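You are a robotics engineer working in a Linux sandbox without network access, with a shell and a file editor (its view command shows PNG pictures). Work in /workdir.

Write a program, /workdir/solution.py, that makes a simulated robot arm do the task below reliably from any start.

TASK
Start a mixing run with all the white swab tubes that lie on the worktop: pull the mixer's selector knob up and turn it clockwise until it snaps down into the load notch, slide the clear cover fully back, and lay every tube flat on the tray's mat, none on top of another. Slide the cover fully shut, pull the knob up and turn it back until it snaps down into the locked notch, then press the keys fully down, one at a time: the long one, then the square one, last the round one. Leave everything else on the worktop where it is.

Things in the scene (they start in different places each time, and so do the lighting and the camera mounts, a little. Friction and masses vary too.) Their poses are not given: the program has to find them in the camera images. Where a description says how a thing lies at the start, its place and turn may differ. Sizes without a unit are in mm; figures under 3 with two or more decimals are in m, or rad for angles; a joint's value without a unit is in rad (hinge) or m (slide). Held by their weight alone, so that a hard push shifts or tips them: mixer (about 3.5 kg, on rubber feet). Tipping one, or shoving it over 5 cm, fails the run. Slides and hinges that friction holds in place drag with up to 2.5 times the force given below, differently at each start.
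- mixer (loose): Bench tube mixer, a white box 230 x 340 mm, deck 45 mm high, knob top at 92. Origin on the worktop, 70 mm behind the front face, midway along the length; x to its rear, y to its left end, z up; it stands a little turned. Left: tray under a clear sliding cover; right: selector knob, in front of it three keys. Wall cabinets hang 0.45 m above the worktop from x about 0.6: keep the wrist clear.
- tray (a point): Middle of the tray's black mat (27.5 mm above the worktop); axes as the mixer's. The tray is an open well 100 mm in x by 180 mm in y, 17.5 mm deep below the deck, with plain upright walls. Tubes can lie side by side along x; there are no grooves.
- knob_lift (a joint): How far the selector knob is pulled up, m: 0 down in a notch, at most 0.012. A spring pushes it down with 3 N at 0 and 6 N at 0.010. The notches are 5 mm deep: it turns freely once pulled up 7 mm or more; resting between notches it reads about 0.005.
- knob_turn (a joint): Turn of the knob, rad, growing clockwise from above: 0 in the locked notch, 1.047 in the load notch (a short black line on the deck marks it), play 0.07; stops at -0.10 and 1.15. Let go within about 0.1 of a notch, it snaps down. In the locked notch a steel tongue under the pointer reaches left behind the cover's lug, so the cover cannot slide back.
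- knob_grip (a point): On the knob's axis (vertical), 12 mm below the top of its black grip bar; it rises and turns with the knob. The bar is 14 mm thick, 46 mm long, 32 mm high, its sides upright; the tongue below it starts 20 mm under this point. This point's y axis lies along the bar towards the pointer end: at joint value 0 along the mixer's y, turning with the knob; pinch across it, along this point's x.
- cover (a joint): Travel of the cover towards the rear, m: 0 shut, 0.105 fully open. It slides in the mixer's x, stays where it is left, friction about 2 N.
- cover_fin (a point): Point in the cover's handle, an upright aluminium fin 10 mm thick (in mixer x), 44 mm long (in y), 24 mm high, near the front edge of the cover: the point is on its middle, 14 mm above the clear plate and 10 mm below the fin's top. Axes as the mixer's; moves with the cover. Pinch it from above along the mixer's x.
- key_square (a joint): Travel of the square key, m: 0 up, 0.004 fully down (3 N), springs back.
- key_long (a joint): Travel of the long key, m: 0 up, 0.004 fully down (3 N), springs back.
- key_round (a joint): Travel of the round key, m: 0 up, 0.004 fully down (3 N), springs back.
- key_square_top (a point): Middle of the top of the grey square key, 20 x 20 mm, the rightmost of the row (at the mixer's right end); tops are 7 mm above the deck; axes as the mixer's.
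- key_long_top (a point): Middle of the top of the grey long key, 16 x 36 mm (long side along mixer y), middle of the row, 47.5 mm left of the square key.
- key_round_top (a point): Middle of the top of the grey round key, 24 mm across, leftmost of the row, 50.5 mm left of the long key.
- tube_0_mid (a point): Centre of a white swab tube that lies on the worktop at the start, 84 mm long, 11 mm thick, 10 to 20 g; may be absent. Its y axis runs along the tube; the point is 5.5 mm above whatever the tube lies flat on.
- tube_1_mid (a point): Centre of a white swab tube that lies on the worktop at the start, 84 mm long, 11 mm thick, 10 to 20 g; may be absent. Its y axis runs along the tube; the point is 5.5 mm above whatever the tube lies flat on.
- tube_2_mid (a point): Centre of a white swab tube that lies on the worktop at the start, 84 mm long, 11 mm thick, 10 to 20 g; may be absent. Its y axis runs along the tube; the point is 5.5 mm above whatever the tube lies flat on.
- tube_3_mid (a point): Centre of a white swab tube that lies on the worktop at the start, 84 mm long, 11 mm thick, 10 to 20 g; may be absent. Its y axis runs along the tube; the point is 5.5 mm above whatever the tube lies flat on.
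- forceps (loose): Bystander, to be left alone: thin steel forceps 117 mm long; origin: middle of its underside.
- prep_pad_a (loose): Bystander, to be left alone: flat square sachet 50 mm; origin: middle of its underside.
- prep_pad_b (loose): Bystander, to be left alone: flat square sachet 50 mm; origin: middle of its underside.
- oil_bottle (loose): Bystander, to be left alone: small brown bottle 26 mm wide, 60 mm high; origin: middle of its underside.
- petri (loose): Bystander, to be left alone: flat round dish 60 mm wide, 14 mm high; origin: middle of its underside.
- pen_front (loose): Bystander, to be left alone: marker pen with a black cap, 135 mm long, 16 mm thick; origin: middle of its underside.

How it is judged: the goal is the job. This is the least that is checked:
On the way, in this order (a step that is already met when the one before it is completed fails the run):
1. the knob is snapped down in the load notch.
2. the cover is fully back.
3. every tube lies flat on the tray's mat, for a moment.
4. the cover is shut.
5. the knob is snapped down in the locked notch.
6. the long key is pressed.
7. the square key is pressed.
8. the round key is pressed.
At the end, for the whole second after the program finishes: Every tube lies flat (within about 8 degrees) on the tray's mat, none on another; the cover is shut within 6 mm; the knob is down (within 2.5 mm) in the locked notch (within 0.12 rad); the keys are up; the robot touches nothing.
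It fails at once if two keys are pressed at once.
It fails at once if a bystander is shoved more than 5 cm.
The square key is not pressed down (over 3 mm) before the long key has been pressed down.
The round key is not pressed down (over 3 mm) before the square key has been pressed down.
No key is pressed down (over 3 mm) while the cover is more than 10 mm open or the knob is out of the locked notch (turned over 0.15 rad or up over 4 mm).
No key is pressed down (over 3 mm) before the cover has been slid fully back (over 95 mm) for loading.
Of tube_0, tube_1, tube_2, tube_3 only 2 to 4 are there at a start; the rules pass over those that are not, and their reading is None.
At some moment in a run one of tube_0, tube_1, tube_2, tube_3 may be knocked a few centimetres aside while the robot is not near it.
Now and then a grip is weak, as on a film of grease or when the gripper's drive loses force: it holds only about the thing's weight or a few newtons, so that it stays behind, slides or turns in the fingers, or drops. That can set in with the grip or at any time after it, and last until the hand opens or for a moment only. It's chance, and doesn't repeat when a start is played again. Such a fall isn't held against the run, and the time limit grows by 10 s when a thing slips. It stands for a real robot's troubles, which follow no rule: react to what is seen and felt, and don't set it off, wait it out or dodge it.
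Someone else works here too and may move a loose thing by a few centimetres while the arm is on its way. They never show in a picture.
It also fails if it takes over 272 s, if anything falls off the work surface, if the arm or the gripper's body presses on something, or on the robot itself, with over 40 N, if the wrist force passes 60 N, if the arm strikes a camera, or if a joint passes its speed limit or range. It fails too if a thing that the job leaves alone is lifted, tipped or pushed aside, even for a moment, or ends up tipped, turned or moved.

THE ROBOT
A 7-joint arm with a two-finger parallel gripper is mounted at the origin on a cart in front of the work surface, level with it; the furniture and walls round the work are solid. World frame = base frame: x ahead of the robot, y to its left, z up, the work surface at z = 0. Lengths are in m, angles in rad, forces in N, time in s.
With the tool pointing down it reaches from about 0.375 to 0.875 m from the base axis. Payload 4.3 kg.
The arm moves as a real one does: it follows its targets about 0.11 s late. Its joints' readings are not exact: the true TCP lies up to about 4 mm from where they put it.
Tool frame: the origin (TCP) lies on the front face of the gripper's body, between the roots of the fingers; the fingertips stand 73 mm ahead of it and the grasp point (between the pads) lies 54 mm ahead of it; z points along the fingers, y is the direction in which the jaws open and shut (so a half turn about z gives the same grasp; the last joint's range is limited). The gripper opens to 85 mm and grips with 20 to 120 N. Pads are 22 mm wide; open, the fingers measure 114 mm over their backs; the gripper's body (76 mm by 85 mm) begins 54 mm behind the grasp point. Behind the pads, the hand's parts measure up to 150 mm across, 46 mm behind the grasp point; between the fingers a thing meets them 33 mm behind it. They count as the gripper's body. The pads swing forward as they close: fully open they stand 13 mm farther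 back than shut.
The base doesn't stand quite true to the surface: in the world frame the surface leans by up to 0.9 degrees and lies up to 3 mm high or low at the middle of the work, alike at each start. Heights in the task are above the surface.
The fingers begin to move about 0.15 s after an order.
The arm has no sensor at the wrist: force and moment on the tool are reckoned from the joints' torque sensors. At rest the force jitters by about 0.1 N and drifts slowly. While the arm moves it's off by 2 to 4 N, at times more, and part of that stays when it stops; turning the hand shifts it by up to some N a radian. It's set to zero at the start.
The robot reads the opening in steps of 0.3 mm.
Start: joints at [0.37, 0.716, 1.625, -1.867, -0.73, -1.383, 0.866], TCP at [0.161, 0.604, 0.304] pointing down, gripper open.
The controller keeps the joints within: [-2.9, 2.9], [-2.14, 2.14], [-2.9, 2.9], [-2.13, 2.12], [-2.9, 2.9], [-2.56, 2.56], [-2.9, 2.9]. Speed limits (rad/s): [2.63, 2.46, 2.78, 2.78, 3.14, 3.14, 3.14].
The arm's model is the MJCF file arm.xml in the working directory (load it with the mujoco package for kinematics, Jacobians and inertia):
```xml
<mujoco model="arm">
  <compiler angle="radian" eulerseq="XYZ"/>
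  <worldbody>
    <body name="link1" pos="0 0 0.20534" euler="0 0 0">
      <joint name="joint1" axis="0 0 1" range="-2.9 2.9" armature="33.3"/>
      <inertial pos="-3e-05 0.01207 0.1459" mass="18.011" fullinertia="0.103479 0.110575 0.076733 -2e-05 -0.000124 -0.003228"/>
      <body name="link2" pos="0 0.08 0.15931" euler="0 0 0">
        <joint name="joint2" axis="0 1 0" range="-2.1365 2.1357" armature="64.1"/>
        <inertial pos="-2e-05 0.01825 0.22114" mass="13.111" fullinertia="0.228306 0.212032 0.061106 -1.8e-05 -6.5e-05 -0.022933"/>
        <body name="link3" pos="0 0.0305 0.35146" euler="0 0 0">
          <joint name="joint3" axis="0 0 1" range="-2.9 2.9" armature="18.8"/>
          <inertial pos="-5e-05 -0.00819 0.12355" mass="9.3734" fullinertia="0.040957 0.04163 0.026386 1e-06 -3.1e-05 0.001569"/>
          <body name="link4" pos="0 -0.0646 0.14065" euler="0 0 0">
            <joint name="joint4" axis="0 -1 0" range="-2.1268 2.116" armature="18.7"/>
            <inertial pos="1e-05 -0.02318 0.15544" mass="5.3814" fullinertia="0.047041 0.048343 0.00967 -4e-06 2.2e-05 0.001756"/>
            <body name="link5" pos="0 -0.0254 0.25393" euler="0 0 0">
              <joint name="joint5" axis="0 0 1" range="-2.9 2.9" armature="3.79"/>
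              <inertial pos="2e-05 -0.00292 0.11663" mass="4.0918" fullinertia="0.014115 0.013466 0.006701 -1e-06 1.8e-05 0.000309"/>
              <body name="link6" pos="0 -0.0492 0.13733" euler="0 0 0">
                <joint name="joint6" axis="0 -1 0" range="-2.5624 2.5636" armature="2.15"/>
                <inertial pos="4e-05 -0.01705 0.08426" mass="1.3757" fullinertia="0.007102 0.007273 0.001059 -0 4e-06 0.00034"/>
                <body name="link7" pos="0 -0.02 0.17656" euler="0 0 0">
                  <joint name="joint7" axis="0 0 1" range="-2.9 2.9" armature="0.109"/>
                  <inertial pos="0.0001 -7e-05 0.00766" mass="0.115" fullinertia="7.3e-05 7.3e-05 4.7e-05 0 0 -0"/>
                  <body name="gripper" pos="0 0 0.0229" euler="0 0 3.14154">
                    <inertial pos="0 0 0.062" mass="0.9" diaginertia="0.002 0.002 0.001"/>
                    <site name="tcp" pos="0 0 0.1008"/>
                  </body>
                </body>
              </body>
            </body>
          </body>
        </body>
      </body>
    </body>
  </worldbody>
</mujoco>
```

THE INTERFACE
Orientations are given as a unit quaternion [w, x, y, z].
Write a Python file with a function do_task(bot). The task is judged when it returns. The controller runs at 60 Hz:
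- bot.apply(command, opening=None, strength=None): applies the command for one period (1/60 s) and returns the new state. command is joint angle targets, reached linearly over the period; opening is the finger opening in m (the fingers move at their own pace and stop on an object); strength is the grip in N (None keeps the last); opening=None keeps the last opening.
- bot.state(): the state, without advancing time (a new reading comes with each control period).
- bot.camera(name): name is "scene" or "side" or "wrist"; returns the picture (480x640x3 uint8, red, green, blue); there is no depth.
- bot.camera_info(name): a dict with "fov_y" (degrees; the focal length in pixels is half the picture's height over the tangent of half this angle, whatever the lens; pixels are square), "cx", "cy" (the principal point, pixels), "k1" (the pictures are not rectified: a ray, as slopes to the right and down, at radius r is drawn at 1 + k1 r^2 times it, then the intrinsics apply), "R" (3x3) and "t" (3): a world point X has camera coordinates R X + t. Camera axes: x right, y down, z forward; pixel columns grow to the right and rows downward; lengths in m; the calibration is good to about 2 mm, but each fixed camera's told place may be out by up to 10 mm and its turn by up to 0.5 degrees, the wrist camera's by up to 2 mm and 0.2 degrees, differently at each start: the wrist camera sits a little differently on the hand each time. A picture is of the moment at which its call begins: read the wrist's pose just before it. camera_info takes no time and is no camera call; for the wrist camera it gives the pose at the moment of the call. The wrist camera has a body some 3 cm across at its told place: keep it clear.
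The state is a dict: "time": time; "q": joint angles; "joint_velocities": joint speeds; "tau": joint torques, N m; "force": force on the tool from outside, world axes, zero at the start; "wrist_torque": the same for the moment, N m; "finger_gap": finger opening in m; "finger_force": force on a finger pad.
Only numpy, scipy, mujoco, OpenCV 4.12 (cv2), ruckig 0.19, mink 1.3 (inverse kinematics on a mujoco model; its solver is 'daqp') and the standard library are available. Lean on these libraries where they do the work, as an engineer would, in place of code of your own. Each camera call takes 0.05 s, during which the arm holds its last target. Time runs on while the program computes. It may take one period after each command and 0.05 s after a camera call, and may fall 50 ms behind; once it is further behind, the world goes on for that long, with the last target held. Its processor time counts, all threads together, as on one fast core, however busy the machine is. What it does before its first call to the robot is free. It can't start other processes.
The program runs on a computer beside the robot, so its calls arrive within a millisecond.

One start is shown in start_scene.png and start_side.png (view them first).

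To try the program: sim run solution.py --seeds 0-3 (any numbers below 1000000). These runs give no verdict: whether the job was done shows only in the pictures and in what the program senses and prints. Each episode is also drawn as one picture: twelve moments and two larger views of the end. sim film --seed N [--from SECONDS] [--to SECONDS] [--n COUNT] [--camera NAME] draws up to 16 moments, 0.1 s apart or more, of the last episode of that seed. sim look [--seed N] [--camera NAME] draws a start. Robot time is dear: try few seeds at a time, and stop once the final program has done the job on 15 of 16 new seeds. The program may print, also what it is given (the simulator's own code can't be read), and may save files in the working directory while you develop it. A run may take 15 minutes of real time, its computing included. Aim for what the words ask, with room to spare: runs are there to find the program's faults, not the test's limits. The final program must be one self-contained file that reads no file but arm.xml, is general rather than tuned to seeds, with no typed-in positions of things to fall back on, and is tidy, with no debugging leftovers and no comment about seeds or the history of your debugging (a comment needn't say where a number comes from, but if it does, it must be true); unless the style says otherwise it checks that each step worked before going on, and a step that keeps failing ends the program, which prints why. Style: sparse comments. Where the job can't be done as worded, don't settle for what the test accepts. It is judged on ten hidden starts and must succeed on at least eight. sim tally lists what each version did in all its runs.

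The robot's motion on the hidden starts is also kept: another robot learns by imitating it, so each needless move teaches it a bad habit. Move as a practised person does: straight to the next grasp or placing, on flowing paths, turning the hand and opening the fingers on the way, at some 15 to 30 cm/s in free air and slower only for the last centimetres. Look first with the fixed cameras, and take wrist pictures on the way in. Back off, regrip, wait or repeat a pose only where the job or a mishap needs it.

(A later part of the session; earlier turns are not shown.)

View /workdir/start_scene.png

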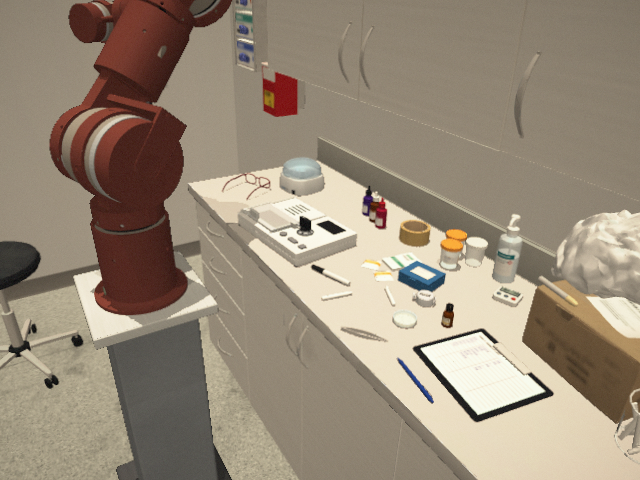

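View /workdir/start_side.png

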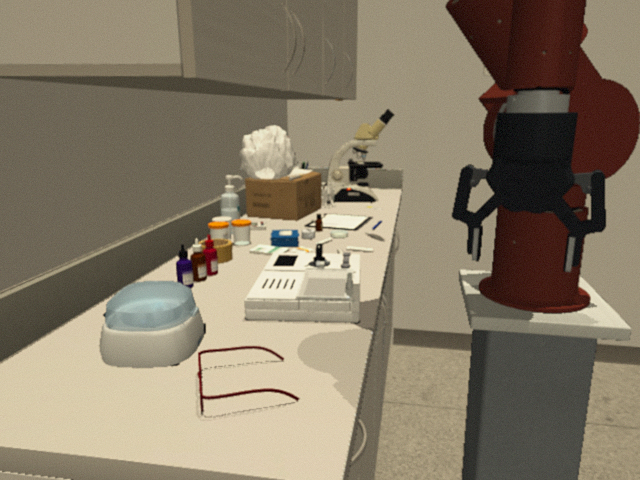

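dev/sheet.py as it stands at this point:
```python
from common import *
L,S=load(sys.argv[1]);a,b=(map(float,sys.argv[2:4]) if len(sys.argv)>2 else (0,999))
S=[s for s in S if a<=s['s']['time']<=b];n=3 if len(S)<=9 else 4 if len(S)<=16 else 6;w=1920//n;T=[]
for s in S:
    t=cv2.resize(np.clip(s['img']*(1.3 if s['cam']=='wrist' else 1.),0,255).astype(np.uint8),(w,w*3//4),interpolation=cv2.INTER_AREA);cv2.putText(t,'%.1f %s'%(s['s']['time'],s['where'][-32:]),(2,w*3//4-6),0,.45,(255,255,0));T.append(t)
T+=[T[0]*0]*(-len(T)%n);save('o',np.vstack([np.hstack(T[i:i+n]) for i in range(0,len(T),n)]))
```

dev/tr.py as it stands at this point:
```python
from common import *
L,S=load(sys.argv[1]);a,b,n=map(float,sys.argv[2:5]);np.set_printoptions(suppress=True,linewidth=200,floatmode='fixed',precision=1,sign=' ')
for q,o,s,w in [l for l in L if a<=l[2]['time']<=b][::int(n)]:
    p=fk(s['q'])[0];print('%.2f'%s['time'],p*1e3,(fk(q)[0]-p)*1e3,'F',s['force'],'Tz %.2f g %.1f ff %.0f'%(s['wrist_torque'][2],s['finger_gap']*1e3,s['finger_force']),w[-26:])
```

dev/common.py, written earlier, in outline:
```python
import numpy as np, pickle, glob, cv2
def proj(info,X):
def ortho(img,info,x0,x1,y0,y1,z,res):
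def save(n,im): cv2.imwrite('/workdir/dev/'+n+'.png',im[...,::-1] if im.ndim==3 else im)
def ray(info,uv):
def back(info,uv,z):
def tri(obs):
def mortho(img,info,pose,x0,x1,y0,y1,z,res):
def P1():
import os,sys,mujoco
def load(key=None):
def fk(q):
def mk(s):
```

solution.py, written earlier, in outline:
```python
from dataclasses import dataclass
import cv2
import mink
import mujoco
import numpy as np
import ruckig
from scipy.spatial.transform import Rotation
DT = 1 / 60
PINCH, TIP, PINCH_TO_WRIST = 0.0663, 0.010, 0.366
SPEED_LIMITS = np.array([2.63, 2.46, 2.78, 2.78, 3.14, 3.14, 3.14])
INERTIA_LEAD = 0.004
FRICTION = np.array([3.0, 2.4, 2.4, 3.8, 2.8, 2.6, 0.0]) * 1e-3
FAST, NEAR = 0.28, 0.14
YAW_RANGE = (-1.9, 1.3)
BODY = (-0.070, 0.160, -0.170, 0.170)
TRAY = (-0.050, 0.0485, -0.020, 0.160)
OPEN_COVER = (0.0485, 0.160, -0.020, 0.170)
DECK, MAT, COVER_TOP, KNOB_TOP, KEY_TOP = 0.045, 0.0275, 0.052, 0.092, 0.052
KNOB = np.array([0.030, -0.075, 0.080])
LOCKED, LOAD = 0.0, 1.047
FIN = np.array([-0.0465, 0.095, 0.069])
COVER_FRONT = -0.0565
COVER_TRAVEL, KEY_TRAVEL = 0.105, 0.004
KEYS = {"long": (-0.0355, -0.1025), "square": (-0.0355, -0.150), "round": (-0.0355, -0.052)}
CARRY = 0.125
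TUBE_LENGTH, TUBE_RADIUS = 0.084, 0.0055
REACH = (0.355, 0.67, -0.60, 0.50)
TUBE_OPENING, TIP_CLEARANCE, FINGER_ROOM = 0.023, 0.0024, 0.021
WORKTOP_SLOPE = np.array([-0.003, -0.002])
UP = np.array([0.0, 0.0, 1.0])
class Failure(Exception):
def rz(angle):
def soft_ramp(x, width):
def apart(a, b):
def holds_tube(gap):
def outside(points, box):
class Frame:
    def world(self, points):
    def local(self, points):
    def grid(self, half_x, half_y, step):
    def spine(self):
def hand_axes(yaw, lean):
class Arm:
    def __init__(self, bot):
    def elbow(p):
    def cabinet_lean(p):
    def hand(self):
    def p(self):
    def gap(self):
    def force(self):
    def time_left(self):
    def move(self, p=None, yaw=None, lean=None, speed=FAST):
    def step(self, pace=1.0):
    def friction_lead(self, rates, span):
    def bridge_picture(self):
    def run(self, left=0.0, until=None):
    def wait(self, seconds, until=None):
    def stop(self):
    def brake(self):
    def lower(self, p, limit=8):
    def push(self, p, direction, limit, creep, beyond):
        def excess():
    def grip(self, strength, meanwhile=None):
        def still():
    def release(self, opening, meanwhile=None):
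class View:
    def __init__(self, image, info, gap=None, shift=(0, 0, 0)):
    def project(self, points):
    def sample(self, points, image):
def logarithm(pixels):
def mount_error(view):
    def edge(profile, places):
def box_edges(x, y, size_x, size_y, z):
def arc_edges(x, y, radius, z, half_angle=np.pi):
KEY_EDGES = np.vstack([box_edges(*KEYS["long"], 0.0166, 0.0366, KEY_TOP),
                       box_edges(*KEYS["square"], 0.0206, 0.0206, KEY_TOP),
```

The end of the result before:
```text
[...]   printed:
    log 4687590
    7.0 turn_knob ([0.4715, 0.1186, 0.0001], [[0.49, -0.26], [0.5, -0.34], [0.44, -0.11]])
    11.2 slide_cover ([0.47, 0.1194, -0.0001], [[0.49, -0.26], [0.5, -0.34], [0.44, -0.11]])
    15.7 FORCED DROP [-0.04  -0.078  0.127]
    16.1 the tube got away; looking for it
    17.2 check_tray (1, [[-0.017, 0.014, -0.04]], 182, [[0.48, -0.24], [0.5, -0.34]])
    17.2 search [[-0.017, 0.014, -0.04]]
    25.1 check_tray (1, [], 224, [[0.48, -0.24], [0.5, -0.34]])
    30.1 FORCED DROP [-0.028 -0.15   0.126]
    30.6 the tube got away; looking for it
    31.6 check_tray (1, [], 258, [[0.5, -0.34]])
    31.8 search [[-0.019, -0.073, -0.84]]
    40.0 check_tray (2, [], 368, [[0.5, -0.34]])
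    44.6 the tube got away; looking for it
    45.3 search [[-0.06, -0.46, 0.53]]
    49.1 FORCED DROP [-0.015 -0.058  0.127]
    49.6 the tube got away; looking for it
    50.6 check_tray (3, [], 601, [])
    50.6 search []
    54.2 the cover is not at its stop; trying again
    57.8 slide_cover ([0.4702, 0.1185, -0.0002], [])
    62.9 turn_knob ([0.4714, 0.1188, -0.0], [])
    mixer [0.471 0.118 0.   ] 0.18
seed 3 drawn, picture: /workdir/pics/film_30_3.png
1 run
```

```bash
cd /workdir/dev && python sheet.py 4898421 16 44; cp o.png o1.png;  python sheet.py 4687590 44 58; python tr.py 4898421 17 23 8; python tr.py 4898421 41.4 43 4; python tr.py 4687590 51.5 54.2 6
```

View /workdir/dev/o1.png

View /workdir/dev/o.png

```text
17.13 [ 440.3  162.3  171.1] [-0.1 -0.6 -1.7] F [-3.1 -0.6 -0.2] Tz -0.04 g 59.9 ff 0 load/pick/feel_for
17.27 [ 440.3  161.8  170.6] [-0.6 -3.4 -4.5] F [-3.1 -0.0  0.4] Tz -0.01 g 59.9 ff 0 load/pick/feel_for
17.40 [ 442.3  157.6  168.0] [ 0.2 -7.6 -7.9] F [-3.4  1.3  0.6] Tz 0.07 g 41.9 ff 0 load/pick/feel_for
17.53 [ 447.2  147.3  161.4] [  1.3 -13.0 -10.9] F [-3.0  1.8  0.8] Tz 0.14 g 23.5 ff 0 load/pick/feel_for
17.67 [ 453.2  130.1  150.7] [  2.5 -14.9 -11.4] F [-3.2  2.2  0.3] Tz 0.20 g 22.9 ff 0 load/pick/feel_for
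17.80 [ 460.2  109.8  139.1] [  1.9 -11.5  -8.9] F [-3.0  2.6  2.3] Tz 0.29 g 22.9 ff 0 load/pick/feel_for
17.93 [ 465.5   94.3  129.7] [ 0.6 -5.0 -7.1] F [-3.0  1.9  1.3] Tz 0.24 g 22.9 ff 0 load/pick/feel_for/push
18.07 [ 469.7   85.7  122.9] [-1.4 -0.0 -8.2] F [-2.8  1.1  0.8] Tz 0.19 g 22.9 ff 0 load/pick/feel_for/push
18.20 [ 471.4   84.9  114.1] [ -2.5   0.2 -10.5] F [-1.4 -0.9  2.4] Tz -0.05 g 22.9 ff 0 load/pick/feel_for/push
18.33 [ 469.7   85.1  101.1] [-0.5 -0.1 -8.7] F [-2.1 -1.2  2.0] Tz -0.05 g 22.9 ff 0 load/pick/feel_for/push
18.47 [ 468.2   85.0   89.0] [ 0.9 -0.1 -3.5] F [-2.7 -0.7  1.5] Tz 0.01 g 22.9 ff 0 load/pick/feel_for/push
18.60 [ 468.2   85.2   83.0] [ 0.9 -0.2 -0.6] F [-2.5 -0.1  0.9] Tz 0.03 g 22.9 ff 0 load/pick/feel_for/push
18.73 [ 469.1   85.0   81.9] [ 0.1 -0.1 -0.5] F [-2.2 -0.6  1.0] Tz 0.01 g 22.9 ff 0 load/pick/feel_for/push
18.87 [ 469.5   84.9   81.8] [-0.4  0.1 -1.3] F [-2.2 -0.6  1.1] Tz 0.02 g 22.9 ff 0 load/pick/feel_for/push
19.00 [ 469.8   85.3   81.2] [-0.6 -0.4 -1.7] F [-2.1 -1.1  1.2] Tz -0.03 g 22.9 ff 0 load/pick/feel_for/push
19.13 [ 469.5   85.2   79.8] [-0.3 -0.3 -1.2] F [-1.9 -1.3  1.3] Tz -0.07 g 22.9 ff 0 load/pick/feel_for/push
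19.27 [ 469.2   85.0   78.4] [ 0.0 -0.1 -0.7] F [-1.7 -1.4  1.4] Tz -0.06 g 22.9 ff 0 load/pick/feel_for/push
19.40 [ 469.1   85.0   77.3] [ 0.1 -0.1 -0.6] F [-0.9 -1.3  1.1] Tz -0.08 g 22.9 ff 0 load/pick/feel_for/push
19.53 [ 469.2   85.0   76.5] [-0.0 -0.1 -0.7] F [-1.1 -1.7  1.1] Tz -0.09 g 22.9 ff 0 load/pick/feel_for/push
19.67 [ 469.2   85.0   75.6] [-0.0 -0.1 -0.7] F [-1.6 -1.3  1.3] Tz -0.07 g 22.9 ff 0 load/pick/feel_for/push
19.80 [ 469.2   85.0   74.6] [ 0.0 -0.1 -0.6] F [-1.7 -1.8  1.2] Tz -0.08 g 22.9 ff 0 load/pick/feel_for/push
19.93 [ 469.1   85.0   73.7] [ 0.0 -0.1 -0.6] F [-1.8 -1.9  1.2] Tz -0.10 g 22.9 ff 0 load/pick/feel_for/push
20.07 [ 469.1   85.0   72.7] [ 0.0 -0.1 -0.6] F [-2.2 -1.9  0.9] Tz -0.10 g 22.9 ff 0 load/pick/feel_for/push
20.20 [ 469.2   85.0   71.8] [ 0.0 -0.1 -0.6] F [-2.0 -1.6  1.2] Tz -0.09 g 22.9 ff 0 load/pick/feel_for/push
20.33 [ 469.2   85.0   70.9] [ 0.0 -0.1 -0.6] F [-2.0 -1.5  0.3] Tz -0.08 g 22.9 ff 0 load/pick/feel_for/push
20.47 [ 469.1   85.0   69.9] [ 0.0 -0.1 -0.6] F [-1.8 -1.7  0.3] Tz -0.09 g 22.9 ff 0 load/pick/feel_for/push
20.60 [ 469.1   85.0   69.0] [ 0.0 -0.1 -0.6] F [-1.8 -1.8  0.8] Tz -0.12 g 22.9 ff 0 load/pick/feel_for/push
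20.73 [ 469.1   85.0   68.1] [ 0.0 -0.1 -0.6] F [-1.9 -2.3  1.5] Tz -0.12 g 22.9 ff 0 load/pick/feel_for/push
20.87 [ 469.1   85.0   67.1] [ 0.0 -0.1 -0.6] F [-1.8 -2.5  1.1] Tz -0.16 g 22.9 ff 0 load/pick/feel_for/push
21.00 [ 469.2   85.0   66.2] [ 0.0 -0.1 -0.6] F [-1.7 -2.2  1.2] Tz -0.12 g 22.9 ff 0 load/pick/feel_for/push
21.13 [ 469.1   85.0   65.3] [ 0.0 -0.1 -0.1] F [-1.8 -2.5  1.1] Tz -0.15 g 22.9 ff 0 load/pick/feel_for/push
21.27 [ 469.1   85.0   64.8] [ 0.1 -0.1 -0.0] F [-1.2 -2.5  0.8] Tz -0.13 g 22.9 ff 0 ad/pick/feel_for/push/wait
21.40 [ 469.1   85.0   64.6] [ 0.0 -0.1  0.1] F [-1.4 -2.1  1.0] Tz -0.15 g 22.9 ff 0 load/pick/grip
21.53 [ 469.1   85.0   64.6] [ 0.0 -0.1  0.1] F [-1.6 -2.4  1.1] Tz -0.15 g 22.9 ff 0 load/pick/grip/wait
21.67 [ 469.1   85.0   64.6] [ 0.0 -0.1  0.1] F [-1.7 -2.4  1.8] Tz -0.15 g 10.0 ff 24 load/pick/grip/wait
21.80 [ 469.1   85.0   64.7] [ 0.5  0.2  3.6] F [-1.8 -2.5  1.7] Tz -0.15 g 10.0 ff 24 load/place/rise
21.93 [ 469.2   84.9   66.8] [ 1.6  1.3  8.9] F [-2.4 -2.1 -0.9] Tz -0.11 g 10.6 ff 5 load/place/rise
22.07 [ 467.3   83.7   76.0] [  3.1   2.4  13.5] F [-0.8 -0.8 -2.2] Tz -0.05 g 9.0 ff 0 load/place/rise
22.20 [ 467.0   83.2   92.3] [  2.6   2.3  10.8] F [-2.2 -1.2 -1.9] Tz -0.04 g 0.0 ff 0 load/place/brake
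22.33 [ 470.3   84.9  107.8] [-0.9  0.2 -0.1] F [-1.6  0.1 -0.2] Tz 0.06 g 0.0 ff 0 load/place/brake
22.47 [ 471.2   85.9  111.2] [-1.9 -0.9 -0.8] F [-1.8 -0.0 -0.3] Tz 0.02 g 0.0 ff 0 load/search/rise
22.60 [ 468.6   84.9  111.3] [ 0.6  0.1  4.2] F [-1.7  1.2  0.5] Tz 0.13 g 15.8 ff 0 load/search/rise
22.78 [ 467.6   84.2  117.2] [ 1.6  0.7  6.5] F [-1.1  0.4 -0.1] Tz 0.06 g 43.1 ff 0 load/search/bridge_picture
22.97 [ 469.6   85.9  125.9] [-1.5  0.9  1.7] F [-1.5  1.0 -0.1] Tz 0.13 g 59.9 ff 0 load/search
41.41 [ 429.9 -272.5  125.2] [-3.8  1.0 -2.3] F [-4.1  6.4  0.9] Tz -0.61 g 41.9 ff 0 load/pick/reach_for
41.48 [ 425.8 -275.3  124.2] [-6.1  3.5 -3.6] F [-4.1  6.7  1.7] Tz -0.61 g 41.9 ff 0 load/pick/reach_for
41.54 [ 420.7 -276.0  122.5] [-8.9  4.9 -5.1] F [-3.0  7.5  1.2] Tz -0.53 g 41.9 ff 0 load/pick/reach_for
41.61 [ 413.8 -275.4  120.2] [-10.2   5.7  -7.7] F [-2.6  5.8  0.8] Tz -0.41 g 41.9 ff 0 load/pick/reach_for
41.67 [ 405.6 -274.6  116.9] [-10.0   6.0 -11.0] F [-3.5  5.0  1.5] Tz -0.44 g 41.9 ff 0 load/pick/reach_for
41.74 [ 397.2 -273.6  111.9] [ -8.1   6.1 -13.5] F [-2.7  4.8  2.2] Tz -0.34 g 41.9 ff 0 load/pick/reach_for
41.81 [ 389.3 -272.4  105.1] [ -6.8   5.8 -18.7] F [-3.4  4.0  2.4] Tz -0.31 g 41.9 ff 0 h_for/sight/bridge_picture
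41.92 [ 379.1 -270.5   89.9] [  0.3   4.8 -16.1] F [-3.2  6.0  1.4] Tz -0.33 g 41.9 ff 0 load/pick/reach_for/lower
41.99 [ 376.2 -269.5   80.3] [  1.8   3.1 -15.6] F [-3.6  7.0  1.9] Tz -0.41 g 41.9 ff 0 load/pick/reach_for/lower
42.06 [ 375.2 -268.6   70.4] [  2.6   2.1 -14.9] F [-3.8  6.8  1.8] Tz -0.46 g 36.1 ff 0 load/pick/reach_for/lower
42.12 [ 374.7 -268.3   61.1] [  3.8   2.0 -14.6] F [-4.1  5.5  1.6] Tz -0.42 g 26.1 ff 0 load/pick/reach_for/lower
42.19 [ 375.0 -268.2   52.1] [  4.3   0.7 -13.6] F [-4.6  5.1  2.7] Tz -0.51 g 23.2 ff 0 load/pick/reach_for/lower
42.26 [ 375.4 -267.8   43.0] [  4.6  -0.1 -11.7] F [-5.0  5.5  1.6] Tz -0.54 g 22.9 ff 0 load/pick/reach_for/lower
42.33 [ 375.3 -267.0   34.3] [ 4.6 -0.7 -9.4] F [-3.9  5.6  1.4] Tz -0.45 g 22.9 ff 0 load/pick/reach_for/lower
42.39 [ 374.9 -266.1   26.5] [ 4.5 -1.2 -6.4] F [-4.3  6.1 10.0] Tz -0.45 g 22.9 ff 5 load/pick/reach_for/lower
51.56 [ 467.5  156.8  147.0] [12.5 11.8 -4.1] F [ 0.7 -1.0 -2.0] Tz -0.06 g 34.1 ff 0 slide_cover/hover/head
51.66 [ 474.6  169.0  142.7] [12.8 11.7 -4.2] F [-1.4 -3.9 -2.6] Tz -0.06 g 34.1 ff 0 slide_cover/hover/head
51.76 [ 482.1  181.1  138.4] [12.4 12.1 -3.9] F [-0.3 -1.2 -0.8] Tz -0.02 g 34.1 ff 0 slide_cover/hover/head
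51.86 [ 489.0  193.4  133.9] [ 7.6  8.4 -5.2] F [-0.9 -1.5 -2.5] Tz 0.01 g 34.1 ff 0 slide_cover/hover/head
51.96 [ 497.1  205.2  130.3] [ 4.7  5.2 -5.9] F [-0.8 -2.0 -1.3] Tz 0.03 g 34.1 ff 0 slide_cover/hover/head
52.06 [ 502.1  214.0  126.6] [ 5.1  4.1 -6.1] F [ 0.6 -0.7 -0.7] Tz -0.02 g 34.1 ff 0 track_mixer/bridge_picture
52.21 [ 506.9  222.0  121.2] [ 4.5  0.7 -6.3] F [-1.2 -0.6 -1.3] Tz 0.04 g 34.1 ff 0 slide_cover/lower
52.31 [ 509.3  223.4  115.8] [ 0.3  0.7 -8.4] F [-0.9  0.0 -0.9] Tz 0.04 g 34.1 ff 0 slide_cover/lower
52.41 [ 510.0  224.0  108.0] [ 0.5 -1.0 -8.9] F [-1.2 -0.8 -0.1] Tz 0.03 g 34.1 ff 0 slide_cover/lower
52.51 [ 510.3  224.4   98.8] [ 1.9 -0.1 -8.4] F [-0.3  0.1  0.8] Tz 0.02 g 34.1 ff 0 slide_cover/lower
52.61 [ 509.3  223.3   88.5] [ 2.1  0.9 -7.5] F [-2.3  0.2 -0.4] Tz 0.09 g 34.1 ff 0 slide_cover/lower
52.71 [ 508.2  221.8   78.6] [ 2.8  2.0 -4.6] F [-1.2 -2.1  0.1] Tz 0.04 g 34.1 ff 0 slide_cover/lower
52.81 [ 508.5  222.0   71.6] [ 1.1  0.4 -1.6] F [-1.0 -2.1 -0.5] Tz 0.04 g 34.1 ff 0 slide_cover/lower
52.91 [ 509.3  222.4   68.2] [ 0.1 -0.1  0.2] F [-1.4 -1.7 -0.9] Tz 0.05 g 34.1 ff 0 slide_cover/wait
53.01 [ 510.1  223.0   67.9] [-0.2 -0.2  0.8] F [-1.2 -2.1 -0.3] Tz 0.06 g 34.1 ff 0 slide_cover/wait
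53.11 [ 510.1  223.1   67.9] [ 0.1  0.0  0.9] F [-1.5 -2.0 -0.5] Tz 0.06 g 20.6 ff 0 slide_cover/wait
53.21 [ 510.1  223.0   68.0] [-1.0  0.4  1.7] F [-11.6  -2.1  -0.3] Tz 0.01 g 12.9 ff 5 slide_cover/push
53.31 [ 510.4  223.2   68.9] [-3.9 -0.2  1.1] F [-9.6 -3.0 -9.9] Tz 0.06 g 12.9 ff 4 slide_cover/push
53.41 [ 509.9  223.0   70.1] [-8.3 -1.1 -0.5] F [-1.4 -1.1 -1.9] Tz 0.04 g 12.9 ff 0 slide_cover/push
53.51 [ 506.1  222.4   70.3] [ 1.4  0.0  0.3] F [ 2.6 -0.1 -1.4] Tz 0.03 g 12.9 ff 1 slide_cover/release
53.61 [ 503.0  219.5   70.4] [ 4.3  3.2 -0.1] F [-0.3 -0.2 -2.4] Tz 0.02 g 12.9 ff 0 slide_cover/release/wait
53.71 [ 504.7  221.2   70.5] [ 2.5  1.5 -0.0] F [-1.5 -1.7 -1.2] Tz 0.06 g 20.9 ff 0 slide_cover/rise
53.81 [ 506.4  225.6   70.8] [ 0.9 -2.9  1.8] F [-1.6 -1.9 -1.9] Tz 0.07 g 33.8 ff 0 slide_cover/rise
53.91 [ 506.3  224.7   71.5] [ 0.9 -2.0  6.4] F [-1.5 -1.2 -2.5] Tz 0.06 g 34.1 ff 0 slide_cover/rise
54.01 [ 505.2  223.0   75.0] [ 2.1 -0.3 11.1] F [-1.4 -1.3 -2.7] Tz 0.05 g 34.1 ff 0 slide_cover/rise
54.11 [ 506.8  222.3   84.1] [  0.5   0.4  13.4] F [-1.0 -2.1 -2.5] Tz 0.03 g 34.1 ff 0 slide_cover/rise
```

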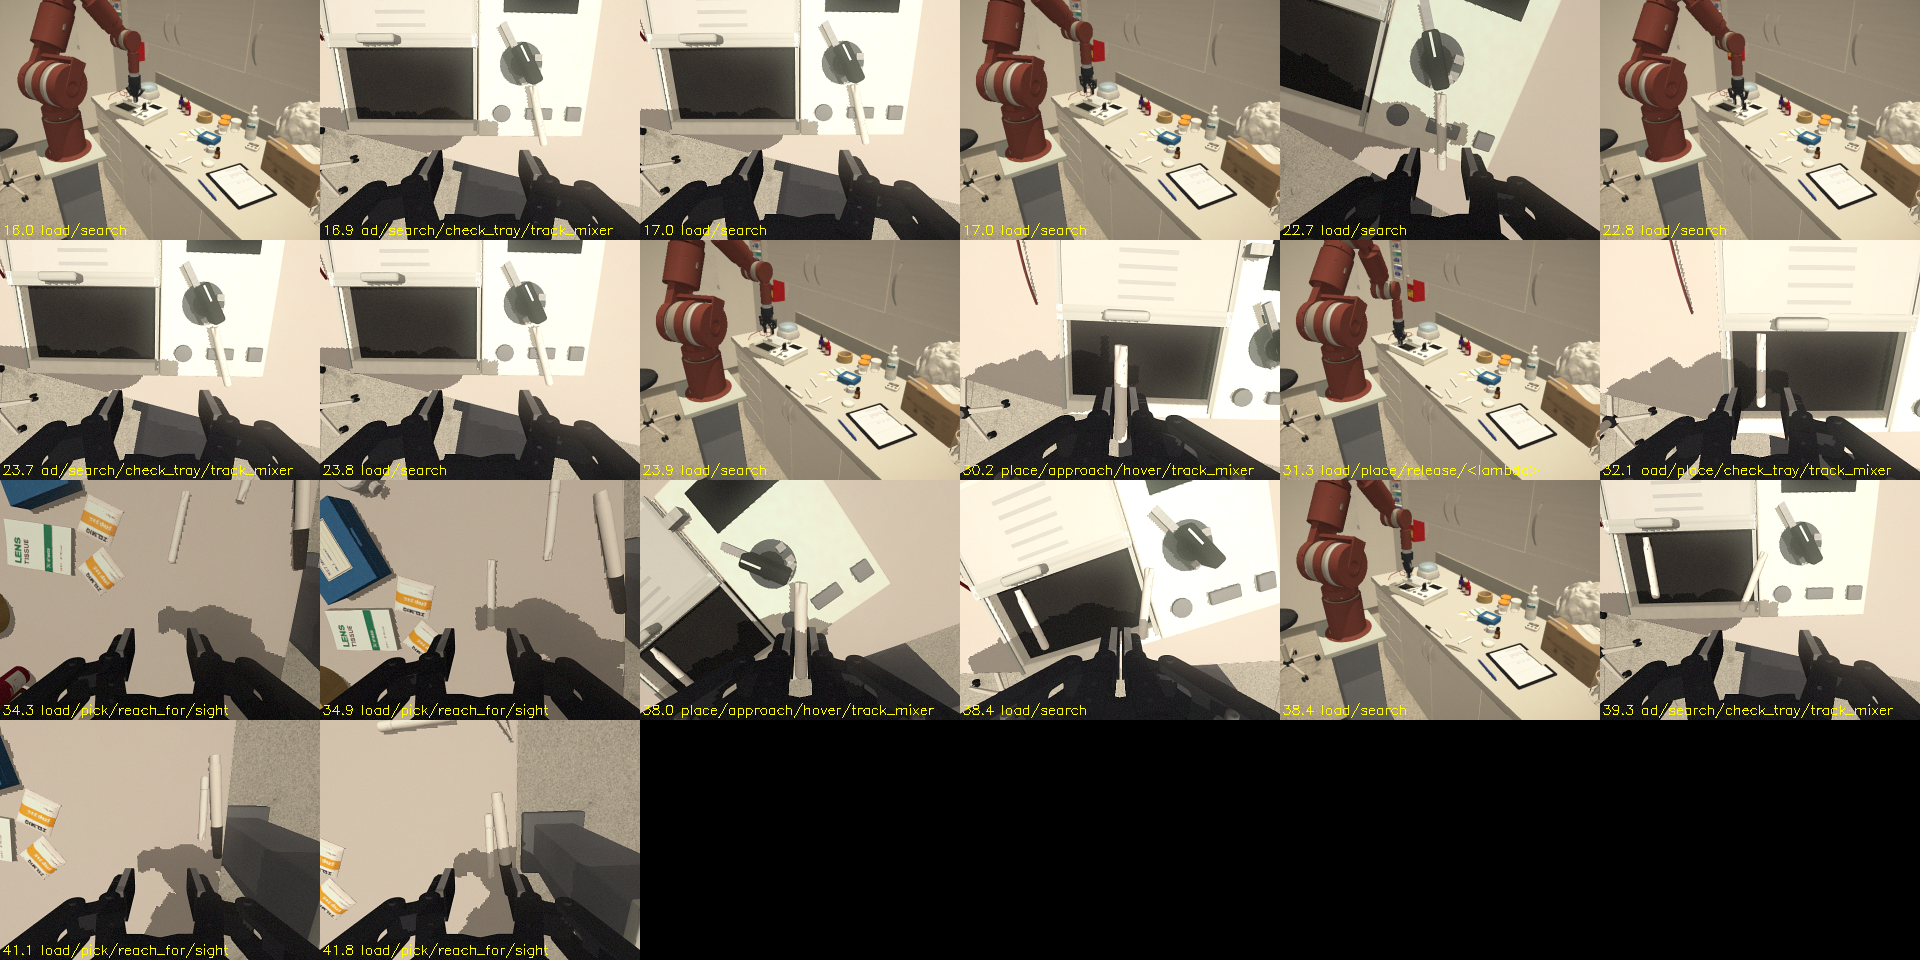

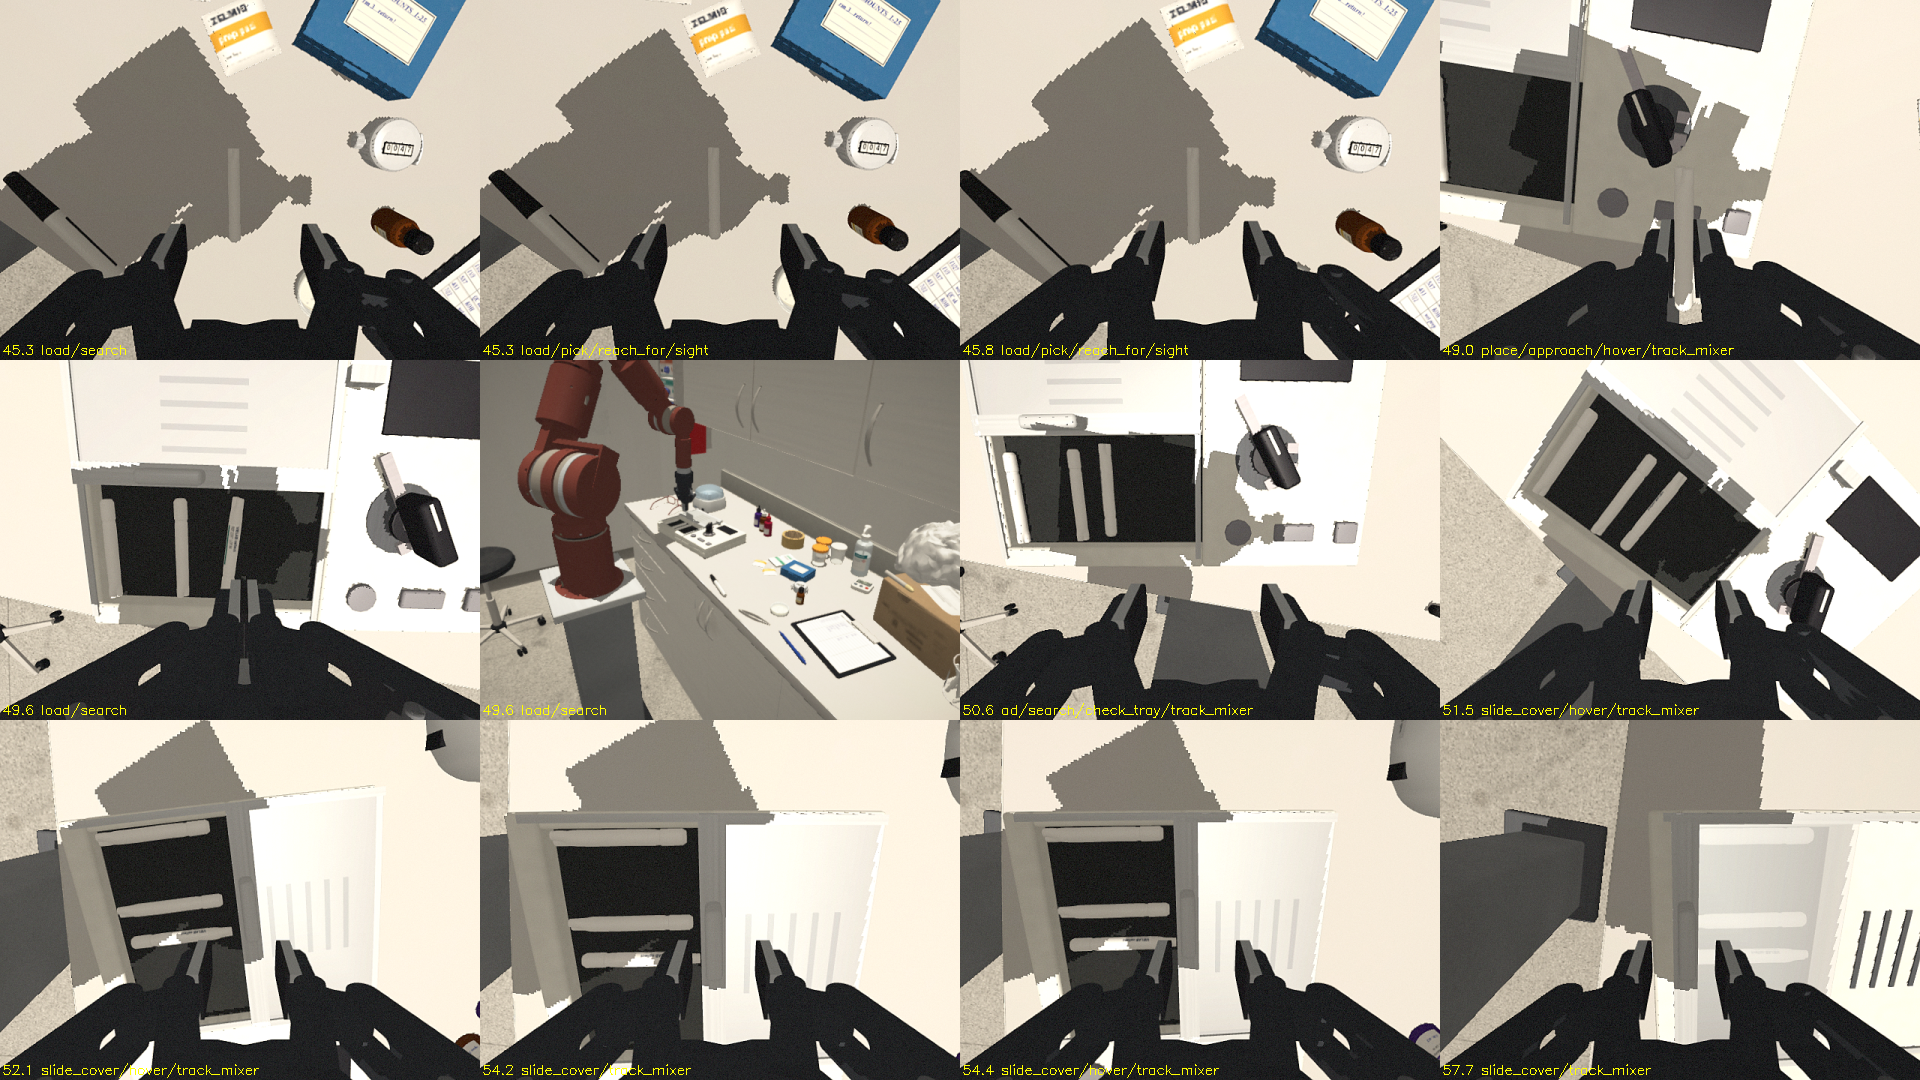

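```bash
cd /workdir/dev && cp logs/4898421.pkl logs/e1.pkl; cp logs/4687590.pkl logs/e3.pkl; cat > ob.py <<'E'
from common import *
import solution as X,time
from solution import *
def clutter(views,tube):
    points=Frame(tube.p+0.003*UP,tube.yaw).grid(0.13,0.13,0.002)
    marks,seen=[],[]
    for view in views:
        rgb,free=view.sample(points,view.image)
        colour=cv2.blur(logarithm(rgb),(2,2),anchor=(0,0)) if 0 else logarithm(rgb)
        red,blue=colour[...,0],colour[...,2]
        disc=lambda n:cv2.getStructuringElement(cv2.MORPH_ELLIPSE,(n,n))
        blue=cv2.GaussianBlur(blue,(3,3),0.6)
        pale=cv2.morphologyEx(np.where(free,blue,9),cv2.MORPH_TOPHAT,disc(11))>0.055
        dark=cv2.morphologyEx(np.where(free,red,0),cv2.MORPH_BLACKHAT,disc(19))
        hue=red-blue-np.median((red-blue)[free])
        marks.append(np.dstack([pale,dark>0.9,(dark>0.35)&(abs(hue)>0.45)])|~free[...,None]);seen.append(free)
    m=np.all(marks,0)&np.any(seen,0)[...,None]
    return cv2.morphologyEx(m.astype(np.uint8),cv2.MORPH_OPEN,np.ones((3,3))),rgb
T=[]
for key in sys.argv[1:]:
  L,S=load(key)
  for a,b,c in zip(S,S[1:],S[2:]+[None]):
    if a['where'].endswith('sight') and b['where'].endswith('sight') and not(c and c['where'].endswith('sight')):
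        j=Job.__new__(Job);j.mixer=Frame(*b['mixer']);v=mk(b);p=fk(b['s']['q'])[0];F=j.tubes_near(v,p,.1,.1)
        if not F:continue
        t=min(F,key=lambda t:apart(t.p,p));t0=time.time();m,rgb=clutter([mk(a),v],t);t0=time.time()-t0
        T.append(np.hstack([np.clip(rgb*1.25,0,255).astype(np.uint8),m*255]))
print(t0);T+=[T[0]*0]*(-len(T)%6);save('o',cv2.resize(np.vstack([np.hstack(T[i:i+6]) for i in range(0,len(T),6)]),None,fx=1.22,fy=1.22))
E
python ob.py e1 e3 d3 o4702155 o4898421 4804404 4819787 4757494 4760730
```

View /workdir/dev/o.png

```text
0.0028221607208251953
```

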